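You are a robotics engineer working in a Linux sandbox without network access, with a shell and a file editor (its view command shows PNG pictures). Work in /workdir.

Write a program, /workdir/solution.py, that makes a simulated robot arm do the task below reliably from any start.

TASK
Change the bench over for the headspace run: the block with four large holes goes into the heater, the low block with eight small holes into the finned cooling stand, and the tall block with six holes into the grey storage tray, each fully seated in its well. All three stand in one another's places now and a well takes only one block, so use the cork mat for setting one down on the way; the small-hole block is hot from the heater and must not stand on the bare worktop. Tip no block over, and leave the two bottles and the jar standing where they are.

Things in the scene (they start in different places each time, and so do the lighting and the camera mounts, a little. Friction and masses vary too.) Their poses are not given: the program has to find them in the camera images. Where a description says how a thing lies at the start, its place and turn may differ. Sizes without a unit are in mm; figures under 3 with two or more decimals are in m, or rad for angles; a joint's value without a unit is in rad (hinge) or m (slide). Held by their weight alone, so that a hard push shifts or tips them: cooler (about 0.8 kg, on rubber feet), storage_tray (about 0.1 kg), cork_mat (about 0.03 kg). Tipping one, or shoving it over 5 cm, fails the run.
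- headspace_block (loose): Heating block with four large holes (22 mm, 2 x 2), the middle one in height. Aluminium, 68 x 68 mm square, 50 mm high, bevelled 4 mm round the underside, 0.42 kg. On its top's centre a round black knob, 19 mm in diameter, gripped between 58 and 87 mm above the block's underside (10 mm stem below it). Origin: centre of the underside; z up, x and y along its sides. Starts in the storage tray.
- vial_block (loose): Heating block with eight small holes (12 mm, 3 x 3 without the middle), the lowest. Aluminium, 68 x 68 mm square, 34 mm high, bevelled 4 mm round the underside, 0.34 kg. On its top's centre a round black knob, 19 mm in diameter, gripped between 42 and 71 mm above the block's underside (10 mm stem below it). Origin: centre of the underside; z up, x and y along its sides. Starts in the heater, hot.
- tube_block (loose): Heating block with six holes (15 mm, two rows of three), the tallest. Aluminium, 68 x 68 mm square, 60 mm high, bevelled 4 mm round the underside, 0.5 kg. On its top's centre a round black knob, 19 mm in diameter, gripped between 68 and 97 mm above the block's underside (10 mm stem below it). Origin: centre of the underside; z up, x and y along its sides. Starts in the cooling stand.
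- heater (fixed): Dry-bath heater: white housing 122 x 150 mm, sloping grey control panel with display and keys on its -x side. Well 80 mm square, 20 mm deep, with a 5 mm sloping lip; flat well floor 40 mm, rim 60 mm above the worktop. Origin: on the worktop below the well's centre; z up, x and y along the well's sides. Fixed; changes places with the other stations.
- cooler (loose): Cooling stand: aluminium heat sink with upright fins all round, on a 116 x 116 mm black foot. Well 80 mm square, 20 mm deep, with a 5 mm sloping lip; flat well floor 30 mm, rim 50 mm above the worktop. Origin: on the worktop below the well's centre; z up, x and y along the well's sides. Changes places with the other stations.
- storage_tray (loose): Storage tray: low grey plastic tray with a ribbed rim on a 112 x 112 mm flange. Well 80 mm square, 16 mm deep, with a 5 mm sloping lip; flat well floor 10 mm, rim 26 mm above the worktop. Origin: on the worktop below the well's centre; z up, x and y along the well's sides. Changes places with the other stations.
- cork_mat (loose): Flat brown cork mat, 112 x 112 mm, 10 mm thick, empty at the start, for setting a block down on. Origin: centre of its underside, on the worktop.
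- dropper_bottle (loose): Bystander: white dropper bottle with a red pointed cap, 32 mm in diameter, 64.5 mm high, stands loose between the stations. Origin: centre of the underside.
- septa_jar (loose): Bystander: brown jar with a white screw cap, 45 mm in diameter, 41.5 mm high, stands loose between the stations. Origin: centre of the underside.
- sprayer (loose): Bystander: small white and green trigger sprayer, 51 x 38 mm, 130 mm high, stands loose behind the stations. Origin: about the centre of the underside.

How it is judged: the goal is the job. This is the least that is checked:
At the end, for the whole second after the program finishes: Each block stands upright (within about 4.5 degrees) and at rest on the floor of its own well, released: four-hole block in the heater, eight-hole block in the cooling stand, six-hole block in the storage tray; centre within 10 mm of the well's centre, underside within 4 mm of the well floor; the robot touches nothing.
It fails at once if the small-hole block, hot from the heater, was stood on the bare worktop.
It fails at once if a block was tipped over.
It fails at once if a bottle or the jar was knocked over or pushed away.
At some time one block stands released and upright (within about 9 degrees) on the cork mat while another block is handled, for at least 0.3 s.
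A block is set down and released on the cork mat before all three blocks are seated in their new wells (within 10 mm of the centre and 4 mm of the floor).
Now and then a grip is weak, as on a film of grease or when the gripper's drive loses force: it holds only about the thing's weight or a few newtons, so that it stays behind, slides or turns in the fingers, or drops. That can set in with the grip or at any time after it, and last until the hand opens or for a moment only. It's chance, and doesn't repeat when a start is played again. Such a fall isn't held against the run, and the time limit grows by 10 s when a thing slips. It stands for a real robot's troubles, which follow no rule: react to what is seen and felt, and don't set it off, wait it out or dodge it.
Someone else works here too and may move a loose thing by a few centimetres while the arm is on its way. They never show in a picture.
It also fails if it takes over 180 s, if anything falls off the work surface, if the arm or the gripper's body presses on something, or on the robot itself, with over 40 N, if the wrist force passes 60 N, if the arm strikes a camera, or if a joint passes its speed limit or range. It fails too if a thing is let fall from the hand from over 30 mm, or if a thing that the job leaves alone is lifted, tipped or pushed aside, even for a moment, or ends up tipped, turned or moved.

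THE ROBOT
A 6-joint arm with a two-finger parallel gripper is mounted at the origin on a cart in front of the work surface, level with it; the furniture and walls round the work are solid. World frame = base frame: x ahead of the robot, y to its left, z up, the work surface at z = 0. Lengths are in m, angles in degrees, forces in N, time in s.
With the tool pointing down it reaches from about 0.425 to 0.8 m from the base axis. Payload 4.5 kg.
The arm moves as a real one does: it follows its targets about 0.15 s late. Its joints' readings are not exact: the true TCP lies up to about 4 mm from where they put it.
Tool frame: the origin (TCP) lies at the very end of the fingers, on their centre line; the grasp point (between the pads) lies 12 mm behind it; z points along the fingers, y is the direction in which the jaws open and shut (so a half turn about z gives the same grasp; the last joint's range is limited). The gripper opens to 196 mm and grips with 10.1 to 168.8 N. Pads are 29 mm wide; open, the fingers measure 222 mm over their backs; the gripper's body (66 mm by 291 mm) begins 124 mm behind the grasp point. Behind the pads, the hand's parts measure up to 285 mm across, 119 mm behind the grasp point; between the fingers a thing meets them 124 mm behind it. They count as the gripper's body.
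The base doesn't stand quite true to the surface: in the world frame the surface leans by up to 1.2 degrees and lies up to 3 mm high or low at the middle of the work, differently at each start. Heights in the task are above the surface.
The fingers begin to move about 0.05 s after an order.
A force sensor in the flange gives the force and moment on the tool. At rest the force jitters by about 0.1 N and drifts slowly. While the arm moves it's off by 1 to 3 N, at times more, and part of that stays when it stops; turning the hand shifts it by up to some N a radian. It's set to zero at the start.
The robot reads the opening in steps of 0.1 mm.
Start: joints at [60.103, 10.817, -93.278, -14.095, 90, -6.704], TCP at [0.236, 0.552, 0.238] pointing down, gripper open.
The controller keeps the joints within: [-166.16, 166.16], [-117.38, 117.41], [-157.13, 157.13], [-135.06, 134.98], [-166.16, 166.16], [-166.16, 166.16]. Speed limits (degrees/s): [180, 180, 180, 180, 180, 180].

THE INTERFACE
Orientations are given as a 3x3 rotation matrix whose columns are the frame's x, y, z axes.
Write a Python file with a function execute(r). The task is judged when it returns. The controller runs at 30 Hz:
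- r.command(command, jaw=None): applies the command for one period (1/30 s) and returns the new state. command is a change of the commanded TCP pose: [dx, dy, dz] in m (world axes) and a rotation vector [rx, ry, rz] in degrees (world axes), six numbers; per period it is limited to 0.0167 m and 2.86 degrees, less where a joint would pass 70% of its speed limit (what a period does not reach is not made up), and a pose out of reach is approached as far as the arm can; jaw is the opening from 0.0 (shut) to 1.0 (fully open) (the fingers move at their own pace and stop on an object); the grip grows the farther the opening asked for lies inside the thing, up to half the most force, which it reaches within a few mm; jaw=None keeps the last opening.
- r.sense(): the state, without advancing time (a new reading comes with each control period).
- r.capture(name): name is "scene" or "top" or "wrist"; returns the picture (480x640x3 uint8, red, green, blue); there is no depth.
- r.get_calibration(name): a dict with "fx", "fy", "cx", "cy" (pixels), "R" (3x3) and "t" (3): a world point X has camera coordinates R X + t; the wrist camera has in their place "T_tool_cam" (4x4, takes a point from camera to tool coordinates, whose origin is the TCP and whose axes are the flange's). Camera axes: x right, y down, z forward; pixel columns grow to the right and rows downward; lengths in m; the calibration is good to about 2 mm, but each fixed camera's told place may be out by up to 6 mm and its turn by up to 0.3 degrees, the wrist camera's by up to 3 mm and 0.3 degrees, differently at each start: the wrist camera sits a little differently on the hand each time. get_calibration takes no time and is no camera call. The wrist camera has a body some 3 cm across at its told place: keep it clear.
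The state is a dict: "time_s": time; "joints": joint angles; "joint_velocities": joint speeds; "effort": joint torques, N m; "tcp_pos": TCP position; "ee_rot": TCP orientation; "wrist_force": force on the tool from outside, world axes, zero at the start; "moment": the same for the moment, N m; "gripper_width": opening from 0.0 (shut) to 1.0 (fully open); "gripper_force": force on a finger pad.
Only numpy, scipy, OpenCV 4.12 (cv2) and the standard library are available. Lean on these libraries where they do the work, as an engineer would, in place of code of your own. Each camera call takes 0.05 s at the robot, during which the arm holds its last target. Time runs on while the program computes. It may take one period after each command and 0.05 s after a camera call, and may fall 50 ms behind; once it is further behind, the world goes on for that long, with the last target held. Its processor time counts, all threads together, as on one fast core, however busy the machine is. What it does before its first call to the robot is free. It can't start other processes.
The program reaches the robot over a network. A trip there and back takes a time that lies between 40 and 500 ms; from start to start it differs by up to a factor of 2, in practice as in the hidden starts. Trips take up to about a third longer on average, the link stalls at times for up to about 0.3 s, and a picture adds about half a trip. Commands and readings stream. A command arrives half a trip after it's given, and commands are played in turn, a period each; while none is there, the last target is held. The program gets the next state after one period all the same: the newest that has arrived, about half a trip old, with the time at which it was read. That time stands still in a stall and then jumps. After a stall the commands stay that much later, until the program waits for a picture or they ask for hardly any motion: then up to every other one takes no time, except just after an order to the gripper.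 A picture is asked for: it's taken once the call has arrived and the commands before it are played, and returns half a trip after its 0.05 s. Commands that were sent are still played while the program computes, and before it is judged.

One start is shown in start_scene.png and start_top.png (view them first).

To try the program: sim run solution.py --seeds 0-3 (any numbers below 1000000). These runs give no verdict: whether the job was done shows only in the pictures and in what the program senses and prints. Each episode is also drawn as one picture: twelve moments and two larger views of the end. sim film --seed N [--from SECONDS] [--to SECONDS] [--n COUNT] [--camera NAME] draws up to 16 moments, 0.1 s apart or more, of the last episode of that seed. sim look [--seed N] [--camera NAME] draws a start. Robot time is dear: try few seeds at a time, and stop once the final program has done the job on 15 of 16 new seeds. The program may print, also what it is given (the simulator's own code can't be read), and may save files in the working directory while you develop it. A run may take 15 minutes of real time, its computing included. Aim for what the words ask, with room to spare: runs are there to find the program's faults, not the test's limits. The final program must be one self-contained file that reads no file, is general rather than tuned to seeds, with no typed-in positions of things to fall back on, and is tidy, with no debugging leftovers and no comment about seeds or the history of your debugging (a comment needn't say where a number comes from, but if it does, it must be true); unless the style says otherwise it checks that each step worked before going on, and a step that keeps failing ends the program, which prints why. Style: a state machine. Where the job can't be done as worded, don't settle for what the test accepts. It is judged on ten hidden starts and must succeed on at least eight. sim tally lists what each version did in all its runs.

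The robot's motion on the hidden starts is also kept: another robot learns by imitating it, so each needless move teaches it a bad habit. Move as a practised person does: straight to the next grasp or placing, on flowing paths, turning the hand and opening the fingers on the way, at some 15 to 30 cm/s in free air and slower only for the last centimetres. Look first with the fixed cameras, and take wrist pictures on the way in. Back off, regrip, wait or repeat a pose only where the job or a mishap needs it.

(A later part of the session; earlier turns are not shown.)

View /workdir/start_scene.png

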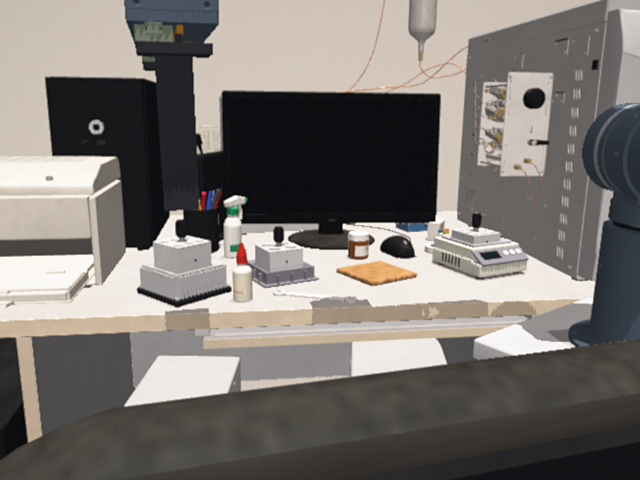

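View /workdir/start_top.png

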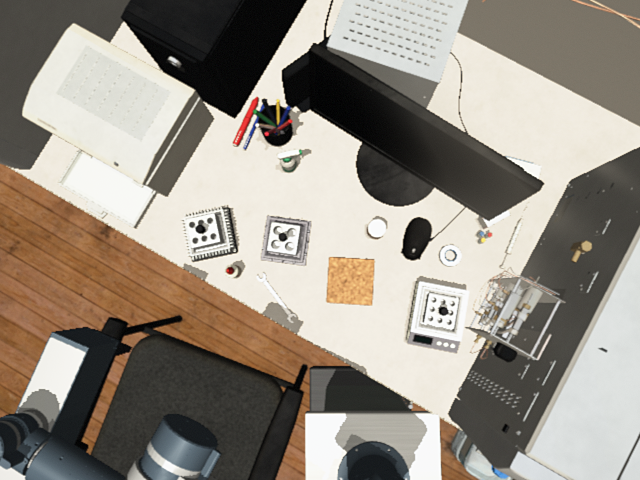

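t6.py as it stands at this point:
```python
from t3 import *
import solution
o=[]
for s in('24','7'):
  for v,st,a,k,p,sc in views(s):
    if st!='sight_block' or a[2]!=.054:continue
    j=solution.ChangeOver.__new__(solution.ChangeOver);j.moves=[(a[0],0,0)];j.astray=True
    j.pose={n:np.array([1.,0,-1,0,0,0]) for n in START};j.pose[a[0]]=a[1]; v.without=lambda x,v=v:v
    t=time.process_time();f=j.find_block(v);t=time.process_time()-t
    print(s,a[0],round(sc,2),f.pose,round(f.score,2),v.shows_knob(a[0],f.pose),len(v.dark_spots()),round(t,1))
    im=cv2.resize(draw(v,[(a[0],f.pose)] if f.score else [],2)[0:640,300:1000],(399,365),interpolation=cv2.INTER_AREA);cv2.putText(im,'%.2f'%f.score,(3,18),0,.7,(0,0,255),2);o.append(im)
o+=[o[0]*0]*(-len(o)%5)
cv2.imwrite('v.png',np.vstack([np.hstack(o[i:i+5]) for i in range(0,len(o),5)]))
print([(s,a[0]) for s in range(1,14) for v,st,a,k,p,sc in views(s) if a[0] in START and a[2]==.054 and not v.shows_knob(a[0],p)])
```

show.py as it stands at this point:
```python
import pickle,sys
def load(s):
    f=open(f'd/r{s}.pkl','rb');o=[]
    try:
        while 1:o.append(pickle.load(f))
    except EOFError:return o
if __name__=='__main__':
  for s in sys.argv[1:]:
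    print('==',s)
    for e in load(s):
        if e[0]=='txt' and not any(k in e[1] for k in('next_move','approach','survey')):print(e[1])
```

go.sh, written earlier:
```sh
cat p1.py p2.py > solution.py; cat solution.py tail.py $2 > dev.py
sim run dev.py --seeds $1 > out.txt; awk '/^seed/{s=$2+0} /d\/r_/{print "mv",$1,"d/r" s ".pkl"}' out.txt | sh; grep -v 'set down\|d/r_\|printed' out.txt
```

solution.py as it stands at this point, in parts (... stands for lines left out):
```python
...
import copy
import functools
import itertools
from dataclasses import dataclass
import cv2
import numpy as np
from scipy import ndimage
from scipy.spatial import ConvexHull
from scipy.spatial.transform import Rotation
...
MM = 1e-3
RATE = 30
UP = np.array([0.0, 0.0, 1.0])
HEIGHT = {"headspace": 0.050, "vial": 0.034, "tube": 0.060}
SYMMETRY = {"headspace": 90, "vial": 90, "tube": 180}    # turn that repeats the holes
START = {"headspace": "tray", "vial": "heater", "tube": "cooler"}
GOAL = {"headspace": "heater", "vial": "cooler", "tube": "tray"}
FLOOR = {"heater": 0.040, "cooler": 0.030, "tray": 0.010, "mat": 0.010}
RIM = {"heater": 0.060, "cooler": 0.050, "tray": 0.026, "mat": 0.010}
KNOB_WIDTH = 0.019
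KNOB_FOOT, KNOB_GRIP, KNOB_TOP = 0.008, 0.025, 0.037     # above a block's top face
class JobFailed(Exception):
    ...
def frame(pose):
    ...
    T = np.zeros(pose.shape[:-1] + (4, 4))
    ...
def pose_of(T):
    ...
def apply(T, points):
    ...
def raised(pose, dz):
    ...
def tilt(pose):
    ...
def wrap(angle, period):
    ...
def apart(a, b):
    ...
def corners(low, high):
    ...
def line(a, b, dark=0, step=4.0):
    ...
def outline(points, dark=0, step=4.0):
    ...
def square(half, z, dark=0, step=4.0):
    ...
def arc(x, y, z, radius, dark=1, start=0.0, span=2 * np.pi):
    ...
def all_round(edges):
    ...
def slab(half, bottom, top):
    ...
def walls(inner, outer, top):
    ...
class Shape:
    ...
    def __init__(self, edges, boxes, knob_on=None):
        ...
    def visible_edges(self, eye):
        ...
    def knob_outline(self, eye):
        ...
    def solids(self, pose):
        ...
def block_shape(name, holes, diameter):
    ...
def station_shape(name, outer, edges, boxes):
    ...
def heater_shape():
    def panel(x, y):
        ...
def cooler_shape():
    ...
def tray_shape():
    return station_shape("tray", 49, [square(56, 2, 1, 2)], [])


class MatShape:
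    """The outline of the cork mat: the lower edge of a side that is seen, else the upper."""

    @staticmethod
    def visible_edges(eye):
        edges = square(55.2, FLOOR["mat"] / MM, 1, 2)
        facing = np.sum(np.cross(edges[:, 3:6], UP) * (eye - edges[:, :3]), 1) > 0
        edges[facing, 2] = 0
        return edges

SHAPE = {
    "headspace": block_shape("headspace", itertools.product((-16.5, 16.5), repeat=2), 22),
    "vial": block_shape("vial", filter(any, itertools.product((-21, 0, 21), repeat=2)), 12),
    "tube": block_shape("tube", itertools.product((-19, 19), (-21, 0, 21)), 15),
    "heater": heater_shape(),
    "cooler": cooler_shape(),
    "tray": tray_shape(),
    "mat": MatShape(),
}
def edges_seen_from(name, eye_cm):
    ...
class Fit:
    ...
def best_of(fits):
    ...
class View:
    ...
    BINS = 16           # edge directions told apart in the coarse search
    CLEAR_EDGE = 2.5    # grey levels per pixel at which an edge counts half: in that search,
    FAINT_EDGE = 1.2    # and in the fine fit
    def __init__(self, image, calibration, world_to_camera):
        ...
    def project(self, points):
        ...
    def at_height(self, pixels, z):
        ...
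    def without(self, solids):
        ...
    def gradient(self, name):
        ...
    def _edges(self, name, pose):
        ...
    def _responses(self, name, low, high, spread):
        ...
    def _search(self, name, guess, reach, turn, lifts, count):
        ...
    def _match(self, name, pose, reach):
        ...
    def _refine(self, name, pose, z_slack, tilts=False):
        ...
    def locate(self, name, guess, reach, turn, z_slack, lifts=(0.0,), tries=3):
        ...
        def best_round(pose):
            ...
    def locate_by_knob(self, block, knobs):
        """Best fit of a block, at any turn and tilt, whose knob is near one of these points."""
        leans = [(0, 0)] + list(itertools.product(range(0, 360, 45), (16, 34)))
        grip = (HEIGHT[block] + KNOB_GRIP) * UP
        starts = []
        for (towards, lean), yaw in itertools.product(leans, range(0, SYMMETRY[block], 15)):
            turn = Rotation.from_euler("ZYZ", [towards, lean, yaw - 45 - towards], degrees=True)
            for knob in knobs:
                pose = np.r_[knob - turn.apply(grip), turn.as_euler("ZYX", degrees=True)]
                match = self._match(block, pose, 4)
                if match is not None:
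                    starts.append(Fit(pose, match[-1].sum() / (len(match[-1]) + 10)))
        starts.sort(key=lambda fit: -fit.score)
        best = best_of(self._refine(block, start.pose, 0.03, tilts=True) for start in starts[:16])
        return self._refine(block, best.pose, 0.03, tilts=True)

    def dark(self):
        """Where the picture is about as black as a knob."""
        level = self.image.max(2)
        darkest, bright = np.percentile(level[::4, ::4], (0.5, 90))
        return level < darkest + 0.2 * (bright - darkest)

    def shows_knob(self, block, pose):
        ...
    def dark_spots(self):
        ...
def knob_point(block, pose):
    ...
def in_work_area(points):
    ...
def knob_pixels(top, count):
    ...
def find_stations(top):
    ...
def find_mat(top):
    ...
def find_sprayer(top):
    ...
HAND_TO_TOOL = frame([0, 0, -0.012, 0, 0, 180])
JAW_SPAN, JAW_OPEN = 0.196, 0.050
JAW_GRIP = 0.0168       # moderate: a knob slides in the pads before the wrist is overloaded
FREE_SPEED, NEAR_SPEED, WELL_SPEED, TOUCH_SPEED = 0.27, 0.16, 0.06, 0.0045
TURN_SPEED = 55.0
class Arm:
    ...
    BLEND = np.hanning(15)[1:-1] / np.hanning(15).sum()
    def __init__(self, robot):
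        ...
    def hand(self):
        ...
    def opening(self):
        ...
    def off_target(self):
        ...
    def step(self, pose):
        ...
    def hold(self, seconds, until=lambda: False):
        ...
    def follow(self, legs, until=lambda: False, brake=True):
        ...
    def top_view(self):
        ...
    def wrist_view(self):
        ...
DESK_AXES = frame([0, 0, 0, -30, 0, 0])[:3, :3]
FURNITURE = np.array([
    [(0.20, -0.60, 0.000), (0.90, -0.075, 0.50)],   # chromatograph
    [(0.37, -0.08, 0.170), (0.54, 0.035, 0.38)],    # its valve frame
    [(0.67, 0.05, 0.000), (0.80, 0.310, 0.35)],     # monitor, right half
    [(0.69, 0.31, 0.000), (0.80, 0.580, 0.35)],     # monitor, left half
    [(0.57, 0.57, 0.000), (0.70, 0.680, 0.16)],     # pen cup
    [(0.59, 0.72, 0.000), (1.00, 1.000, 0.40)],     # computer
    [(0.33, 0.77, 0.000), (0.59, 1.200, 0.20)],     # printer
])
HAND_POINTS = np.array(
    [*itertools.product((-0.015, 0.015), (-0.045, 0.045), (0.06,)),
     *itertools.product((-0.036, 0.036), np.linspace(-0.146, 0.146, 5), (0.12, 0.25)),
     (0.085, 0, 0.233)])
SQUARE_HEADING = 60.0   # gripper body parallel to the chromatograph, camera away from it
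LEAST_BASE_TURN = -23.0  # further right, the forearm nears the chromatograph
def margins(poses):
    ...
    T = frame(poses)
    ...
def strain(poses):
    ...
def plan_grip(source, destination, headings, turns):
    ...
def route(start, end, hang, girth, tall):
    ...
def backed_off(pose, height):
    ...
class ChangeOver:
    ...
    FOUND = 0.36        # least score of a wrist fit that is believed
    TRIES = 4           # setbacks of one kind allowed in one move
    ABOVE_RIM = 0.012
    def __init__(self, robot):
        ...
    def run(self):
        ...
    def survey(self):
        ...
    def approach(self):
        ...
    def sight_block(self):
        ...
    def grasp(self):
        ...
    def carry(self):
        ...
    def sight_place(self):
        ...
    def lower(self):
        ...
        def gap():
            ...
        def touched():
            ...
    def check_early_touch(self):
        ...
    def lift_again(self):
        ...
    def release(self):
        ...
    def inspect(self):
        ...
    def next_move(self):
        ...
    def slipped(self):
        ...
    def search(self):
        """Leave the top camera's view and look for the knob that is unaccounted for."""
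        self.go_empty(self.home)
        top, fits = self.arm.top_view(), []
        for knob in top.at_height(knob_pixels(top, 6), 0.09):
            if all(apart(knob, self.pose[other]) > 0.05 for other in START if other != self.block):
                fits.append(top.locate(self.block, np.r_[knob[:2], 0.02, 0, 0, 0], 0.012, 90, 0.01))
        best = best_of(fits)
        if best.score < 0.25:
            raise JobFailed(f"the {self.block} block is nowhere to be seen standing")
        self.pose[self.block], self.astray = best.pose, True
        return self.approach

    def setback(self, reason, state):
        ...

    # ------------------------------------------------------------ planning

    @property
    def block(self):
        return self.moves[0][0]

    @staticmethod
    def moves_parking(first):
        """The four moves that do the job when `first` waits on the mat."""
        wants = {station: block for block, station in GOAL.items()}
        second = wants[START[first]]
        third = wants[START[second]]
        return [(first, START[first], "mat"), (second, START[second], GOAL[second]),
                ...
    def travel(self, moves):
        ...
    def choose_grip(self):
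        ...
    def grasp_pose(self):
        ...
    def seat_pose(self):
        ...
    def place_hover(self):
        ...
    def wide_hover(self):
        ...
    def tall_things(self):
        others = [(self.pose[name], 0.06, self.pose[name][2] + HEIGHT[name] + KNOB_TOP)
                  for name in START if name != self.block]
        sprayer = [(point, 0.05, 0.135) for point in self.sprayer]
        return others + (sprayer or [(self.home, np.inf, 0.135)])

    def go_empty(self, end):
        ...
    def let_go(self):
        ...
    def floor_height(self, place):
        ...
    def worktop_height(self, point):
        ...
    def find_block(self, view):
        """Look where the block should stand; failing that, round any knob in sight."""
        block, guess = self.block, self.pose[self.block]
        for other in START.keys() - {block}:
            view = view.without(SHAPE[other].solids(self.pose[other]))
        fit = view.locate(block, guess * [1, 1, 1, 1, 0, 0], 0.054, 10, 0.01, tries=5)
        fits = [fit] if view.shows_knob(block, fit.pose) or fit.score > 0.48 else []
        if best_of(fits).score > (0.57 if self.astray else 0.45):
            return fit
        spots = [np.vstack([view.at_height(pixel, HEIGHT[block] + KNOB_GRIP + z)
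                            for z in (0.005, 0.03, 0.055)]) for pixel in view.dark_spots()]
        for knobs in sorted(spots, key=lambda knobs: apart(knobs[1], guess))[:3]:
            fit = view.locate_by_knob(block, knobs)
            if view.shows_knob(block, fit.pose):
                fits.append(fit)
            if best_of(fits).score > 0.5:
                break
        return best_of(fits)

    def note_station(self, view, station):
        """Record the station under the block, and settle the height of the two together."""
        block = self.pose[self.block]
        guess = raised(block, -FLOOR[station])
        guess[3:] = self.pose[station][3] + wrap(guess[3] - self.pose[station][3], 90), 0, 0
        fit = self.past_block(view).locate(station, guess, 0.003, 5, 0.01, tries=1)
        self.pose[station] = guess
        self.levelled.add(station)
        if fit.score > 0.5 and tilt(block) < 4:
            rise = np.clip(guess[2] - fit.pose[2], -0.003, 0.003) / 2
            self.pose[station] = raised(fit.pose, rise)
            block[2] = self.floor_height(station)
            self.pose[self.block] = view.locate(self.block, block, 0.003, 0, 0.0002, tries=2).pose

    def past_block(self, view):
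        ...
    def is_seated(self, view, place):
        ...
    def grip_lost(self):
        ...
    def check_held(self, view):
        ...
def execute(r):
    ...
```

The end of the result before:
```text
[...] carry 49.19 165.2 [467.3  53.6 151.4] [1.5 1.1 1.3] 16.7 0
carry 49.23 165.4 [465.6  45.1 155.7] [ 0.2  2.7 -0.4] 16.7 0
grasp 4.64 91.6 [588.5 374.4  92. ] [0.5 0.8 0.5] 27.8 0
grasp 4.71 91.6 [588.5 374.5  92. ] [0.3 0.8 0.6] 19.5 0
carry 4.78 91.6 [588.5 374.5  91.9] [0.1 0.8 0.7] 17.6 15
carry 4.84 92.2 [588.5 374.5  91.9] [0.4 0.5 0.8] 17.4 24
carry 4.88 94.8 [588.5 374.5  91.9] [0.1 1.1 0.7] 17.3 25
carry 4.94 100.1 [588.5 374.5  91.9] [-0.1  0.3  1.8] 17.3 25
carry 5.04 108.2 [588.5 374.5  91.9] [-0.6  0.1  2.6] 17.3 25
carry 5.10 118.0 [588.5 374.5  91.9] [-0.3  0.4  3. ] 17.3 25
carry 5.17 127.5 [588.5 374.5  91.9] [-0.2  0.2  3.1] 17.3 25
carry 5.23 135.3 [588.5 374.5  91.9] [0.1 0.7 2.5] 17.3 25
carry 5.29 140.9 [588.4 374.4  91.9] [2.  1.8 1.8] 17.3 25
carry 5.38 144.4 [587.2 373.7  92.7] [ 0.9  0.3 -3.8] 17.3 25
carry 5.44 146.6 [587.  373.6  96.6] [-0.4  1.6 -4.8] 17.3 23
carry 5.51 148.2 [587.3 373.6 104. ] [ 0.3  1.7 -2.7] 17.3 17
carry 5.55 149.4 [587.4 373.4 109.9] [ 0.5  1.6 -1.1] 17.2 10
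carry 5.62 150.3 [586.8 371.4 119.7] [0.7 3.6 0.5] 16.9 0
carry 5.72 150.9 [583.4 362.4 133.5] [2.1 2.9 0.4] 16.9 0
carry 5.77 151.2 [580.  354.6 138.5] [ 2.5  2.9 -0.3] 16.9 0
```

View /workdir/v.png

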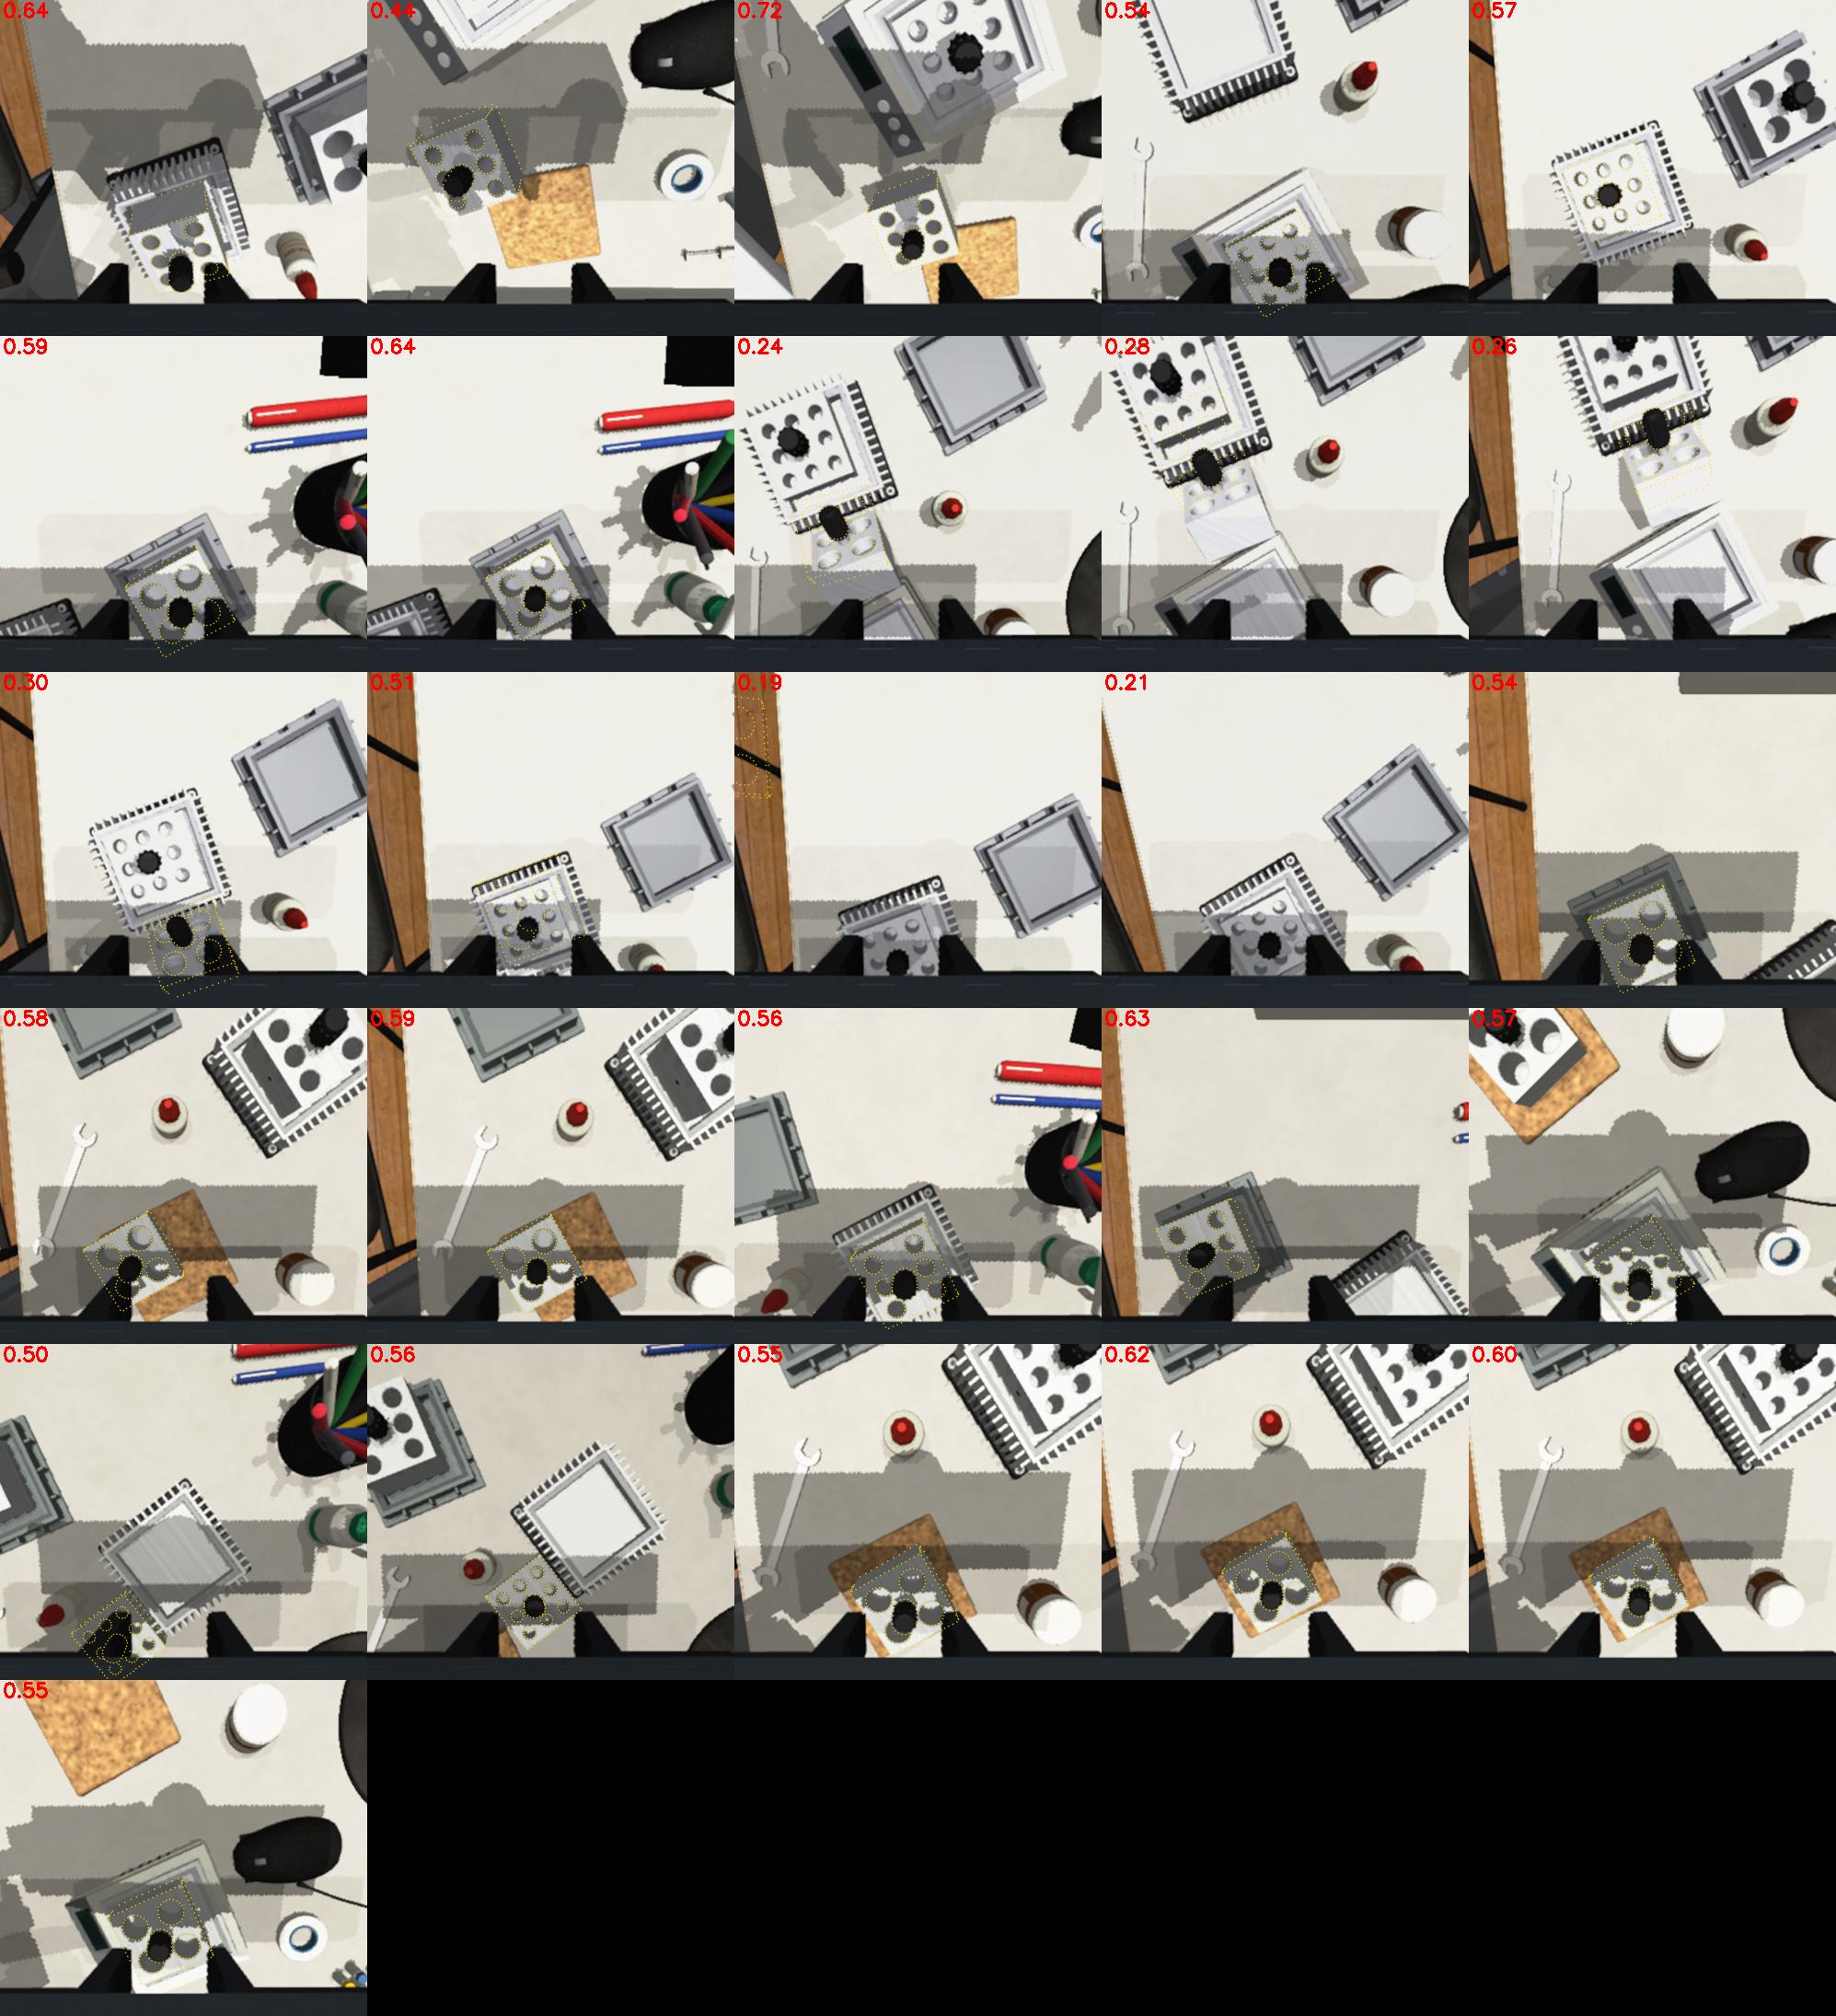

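```bash
cd /workdir; python3 - <<'E'
s=open('p1.py').read()
s=s.replace("darkest + 0.2 *","darkest + 0.27 *")
s=s.replace('''        return self._refine(block, best.pose, 0.03, tilts=True)
''','''        best = self._refine(block, best.pose, 0.03, tilts=True)
        if tilt(best.pose) > 4:
            return best
        return self._refine(block, np.r_[knob_point(block, best.pose) - grip, best.pose[3], 0, 0],
                            0.03)
''')
open('p1.py','w').write(s)
s=open('p2.py').read()
a=s.index("        for other in START.keys()");b=s.index("        fit = view.locate(block, guess * [1, 1, 1")
s=s[:a]+'''        for other in self.other_blocks():
            view = view.without(SHAPE[other].solids(self.pose[other]))

        def credible(fit):
            return (all(apart(fit.pose, self.pose[other]) > 0.06 for other in self.other_blocks())
                    and (fit.score > 0.48 or view.shows_knob(block, fit.pose)))

'''+s[b:]
a=s.index("        fits = [fit] if view");b=s.index("    def note_station")
s=s[:a]+'''        best = best_of(filter(credible, [fit]))
        if best.score > (0.55 if self.astray else 0.45):
            return best
        spots = [np.vstack([view.at_height(pixel, HEIGHT[block] + KNOB_GRIP + z)
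                            for z in (0.005, 0.03, 0.055)]) for pixel in view.dark_spots()]
        for knobs in sorted(spots, key=lambda knobs: apart(knobs[1], guess))[:3]:
            best = best_of([best, *filter(credible, [view.locate_by_knob(block, knobs)])])
            if best.score > 0.5:
                break
        return best

'''+s[b:]
s=s.replace('''    @staticmethod
    def moves_parking''','''    def other_blocks(self):
        return [name for name in START if name != self.block]

    @staticmethod
    def moves_parking''').replace("for name in START if name != self.block]\n        sprayer","for name in self.other_blocks()]\n        sprayer").replace("for other in START if other != self.block","for other in self.other_blocks()")
s=s.replace("best.score < 0.25","best.score < 0.3")
open('p2.py','w').write(s)
E
cat p1.py p2.py > solution.py;OPENBLAS_NUM_THREADS=1 python3 t6.py | awk '{print $1,$2,$3,$(NF-3),$(NF-2)} END{print}' | paste - - - -
cat > mv.py <<'E'

_rng=np.random.default_rng(3)
def _d():
    a=_rng.uniform(0,6.28);return np.array([.04*np.cos(a),.04*np.sin(a),0,_rng.uniform(-12,12),0,0])
_s=ChangeOver.survey;_n=ChangeOver.next_move
def survey(j):
    o=_s(j); j.pose['mat']=j.pose['mat']+_d();j.pose[j.block]=j.pose[j.block]+_d();return o
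def next_move(j):
    o=_n(j)
    if j.moves:
        for n in (j.block,j.moves[0][2]): j.pose[n]=j.pose[n]+_d()
    return o
ChangeOver.survey=survey;ChangeOver.next_move=next_move
E
sh go.sh 16 mv.py; python3 show.py 16; sh go.sh 20; sh go.sh 10
```

```text
24 tube 0.64 0.64 True	24 tube 0.28 0.4 True	24 tube 0.44 0.73 True	24 vial 0.54 0.54 True
24 vial 0.56 0.56 True	24 headspace 0.59 0.59 True	24 headspace 0.64 0.64 True	24 headspace 0.41 0.23 True
24 headspace 0.36 0.28 True	24 headspace 0.28 0.26 True	24 headspace 0.42 0.3 True	24 headspace 0.51 0.51 False
24 headspace 0.4 0.19 True	24 headspace 0.48 0.17 True	7 headspace 0.54 0.55 True	7 headspace 0.58 0.58 False
7 headspace 0.59 0.59 True	7 tube 0.56 0.56 True	7 tube 0.63 0.63 True	7 vial 0.57 0.57 True
7 vial 0.5 0.5 False	7 vial 0.53 0.53 True	7 headspace 0.54 0.55 True	7 headspace 0.62 0.62 True
7 headspace 0.6 0.6 True	7 headspace 0.51 0.51 True	[(5, 'vial'), (7, (7, 'vial'),	[(5, 'vial'), (7, 'headspace'), (7, 'vial'), (9, 'vial')]
seed 16: ran (48.09 s, 2.52 s of it while the program computed)
  peaks (forces smoothed over 0.04 s; joint_speed as a share of its limit): {'wrist_N': 16.44, 'joint_speed': 0.27}
    headspace block: it has moved
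    headspace block: the mat has moved
    tube block: it has moved
    tube block: the tray has moved
    vial block: it has moved
    vial block: the cooler has moved
    headspace block: it has moved
    headspace block: the heater has moved
    All three blocks are seated in their new wells.
seed 16 drawn, picture: /workdir/pics/film_54_16.png
1 run
== 16
2.9 sight_block  w50.0 F0
     headspace [641.7 287.4  16.3   3.3] d[-7.3 39.1  6.3 -2.5] 0.63
4.3 sight_block  w50.0 F0
     headspace [640.1 287.7  15.6   3.2] d[-1.6  0.3 -0.7 -0.1] 0.52
     tray [640.5 288.1   6.7   4. ] d[0.4 0.4 1.1 0.8] 0.68
     headspace [640.1 287.8  16.1   3.3] d[ 0.  0. -0.  0.] 0.53
4.9 grasp [60.  0.  0.] w50.0 F0
6.5 carry  w17.6 F17
8.2 sight_place  w17.3 F24
     headspace [667.  142.1  76.3   3.4] d[ 0.2 -0.1 -0.   0.1] 0.54
     headspace [666.9 142.1  75.6   3.4] d[ 0.1 -0.1 -0.7  0.1] 0.55
     mat [635.7 122.6   3.5   8.7] d[-30.8 -19.2  -0.2   5.9] 0.74
9.7 sight_place  w17.3 F24
     headspace [635.7 122.8  78.5   3.3] d[-0.   0.  -0.  -0.1] 0.52
     headspace [635.7 122.8  77.9   3.3] d[-0.1 -0.  -0.7 -0. ] 0.52
     mat [634.9 122.3   6.6   8.7] d[-0.7 -0.3  3.1  0. ] 0.78
10.3 lower held [ -0.3  -0.1 -75.5 -56.7   0.   -0. ] w17.3 F24
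12.0 release gap 0.6 w17.3 F24
13.4 sight_block  w50.0 F0
     tube [473.3 155.1  32.8   8.8] d[-32.3 -21.4   2.8   1.5] 0.59
14.7 sight_block  w50.0 F0
     tube [475.1 154.3  35.1   8.3] d[ 1.8 -0.8  2.2 -0.5] 0.56
     cooler [474.8 153.5   5.5   7.8] d[-0.3 -0.9  0.4 -0.5] 0.58
     tube [475.1 154.4  35.3   8.3] d[ 0.  0.  0. -0.] 0.56
15.3 grasp [ 70.    0.  -12.9] w50.0 F0
16.8 carry  w18.1 F1
18.2 sight_place  w17.3 F25
     tube [600.8 293.4  82.2  -3.8] d[0.4 0.6 0.1 0.3] 0.56
     tube [600.8 293.4  82.6  -3.8] d[0.4 0.6 0.5 0.3] 0.57
     tube [600.8 293.4  82.2  -3.8] d[0.4 0.6 0.1 0. ] 0.56
     tray [641.4 288.8   6.4   4. ] d[40.5 -4.6  0.3  8.1] 0.67
19.6 sight_place  w17.3 F25
     tube [641.2 289.1  82.7   3.9] d[-0.1 -0.   0.1 -0.1] 0.53
     tube [641.3 289.1  83.2   3.9] d[-0.   0.   0.6 -0.1] 0.53
     tube [641.2 289.1  82.7   3.9] d[-0.1 -0.   0.1  0. ] 0.53
     tray [641.  287.8   6.5   4.1] d[-0.3 -1.   0.   0.2] 0.66
20.1 lower held [  0.5  -0.  -85.2 -61.4   0.   -0. ] w17.3 F25
22.8 release gap -2.4 w17.3 F25
25.1 sight_block  w50.0 F0
     vial [421.6 -11.3  55.9  -2.9] d[ 7.6 41.2 15.9  8.6] 0.57
26.5 sight_block  w50.0 F0
     vial [420.8 -10.6  46.9  -2.8] d[-0.9  0.7 -9.   0.1] 0.51
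     heater [421.2  -9.6   5.3  -3.9] d[ 0.4  1.  -1.6 -1.1] 0.71
     vial [420.7 -10.7  46.1  -2.8] d[-0.1 -0.1  0.  -0. ] 0.51
27.0 grasp [50.   0.  11.2] w50.0 F0
28.7 carry  w18.7 F0
30.1 sight_place  w17.3 F25
     vial [443.5 178.2 105.3   8.2] d[-0.1 -0.2  0.1 -0. ] 0.51
     vial [443.6 178.2 106.2   8.1] d[-0.  -0.1  1.  -0.1] 0.51
     vial [443.5 178.2 105.3   8.2] d[-0.1 -0.2  0.1  0. ] 0.51
     cooler [476.  154.4   5.5   8.4] d[ 32.1 -24.4   0.2   0.1] 0.48
31.6 sight_place  w17.3 F25
     vial [476.2 154.6 105.9   8.3] d[-0.  -0.1  0.1 -0. ] 0.54
     vial [476.2 154.7 106.8   8.3] d[ 0.1 -0.   1.  -0.1] 0.55
     vial [476.2 154.6 105.9   8.3] d[ 0.  -0.1  0.1  0.1] 0.54
     cooler [475.2 153.8   5.5   7.8] d[-0.8 -0.5  0.1 -0.6] 0.58
32.2 lower held [ -0.5  -0.1 -59.2 -52.9   0.   -0. ] w17.3 F25
34.4 release gap -0.3 w17.3 F25
35.7 sight_block  w50.0 F0
     headspace [637.5 122.4  17.3   3.4] d[ 38.4 -17.1   0.1  -1.9] 0.59
37.1 sight_block  w50.0 F0
     headspace [636.7 122.4  16.2   3.2] d[-0.8  0.  -1.1 -0.2] 0.51
37.6 grasp [60.   0.   3.6] w50.0 F0
39.2 carry  w17.8 F4
40.9 sight_place  w17.3 F25
     headspace [418.3 -49.3 116.3   7.3] d[-0.  -0.1  0.   0.3] 0.53
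     headspace [418.4 -49.2 116.8   7.3] d[ 0.1 -0.   0.5  0.2] 0.53
     headspace [418.3 -49.3 116.3   7.3] d[-0.  -0.1  0.   0. ] 0.53
     heater [420.3 -11.5   5.8  -3.8] d[  2.3  38.   -0.2 -10.9] 0.66
42.3 sight_place  w17.3 F25
     headspace [420.3 -11.3 116.1  -3.8] d[ 0.  0. -0. -0.] 0.58
     headspace [420.3 -11.3 116.   -3.8] d[ 0.   0.  -0.1  0. ] 0.58
     heater [421.5  -9.7   5.8  -4. ] d[ 1.2  1.8 -0.  -0.2] 0.65
42.9 lower held [ -0.3   0.  -75.4 -56.5   0.   -0. ] w17.3 F25
44.9 release gap 1.4 w17.3 F25
45.0 inspect  w17.3 F25
     headspace [423.5 -10.3  47.1  -3.9] d[ 0.7 -0.5 -0.1  0.1] 0.55
     heater [420.8  -9.9   5.8  -3.8] d[-0.7 -0.2 -0.   0.2] 0.68
seed 20: ran (54.63 s, 1.56 s of it while the program computed)
  peaks (forces smoothed over 0.04 s; joint_speed as a share of its limit): {'wrist_N': 10.6, 'joint_speed': 0.28}
    headspace block: it is not in the wrist picture
    headspace block: it is not in the wrist picture
    headspace block: it is not in the wrist picture
    headspace block: it is not in the wrist picture
    Stopped: headspace block: it is not in the wrist picture, again and again
seed 20 drawn, picture: /workdir/pics/film_55_20.png
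1 run
seed 10: ran (42.38 s, 1.23 s of it while the program computed)
  peaks (forces smoothed over 0.04 s; joint_speed as a share of its limit): {'wrist_N': 20.32, 'joint_speed': 0.37}
    All three blocks are seated in their new wells.
seed 10 drawn, picture: /workdir/pics/film_56_10.png
1 run
```

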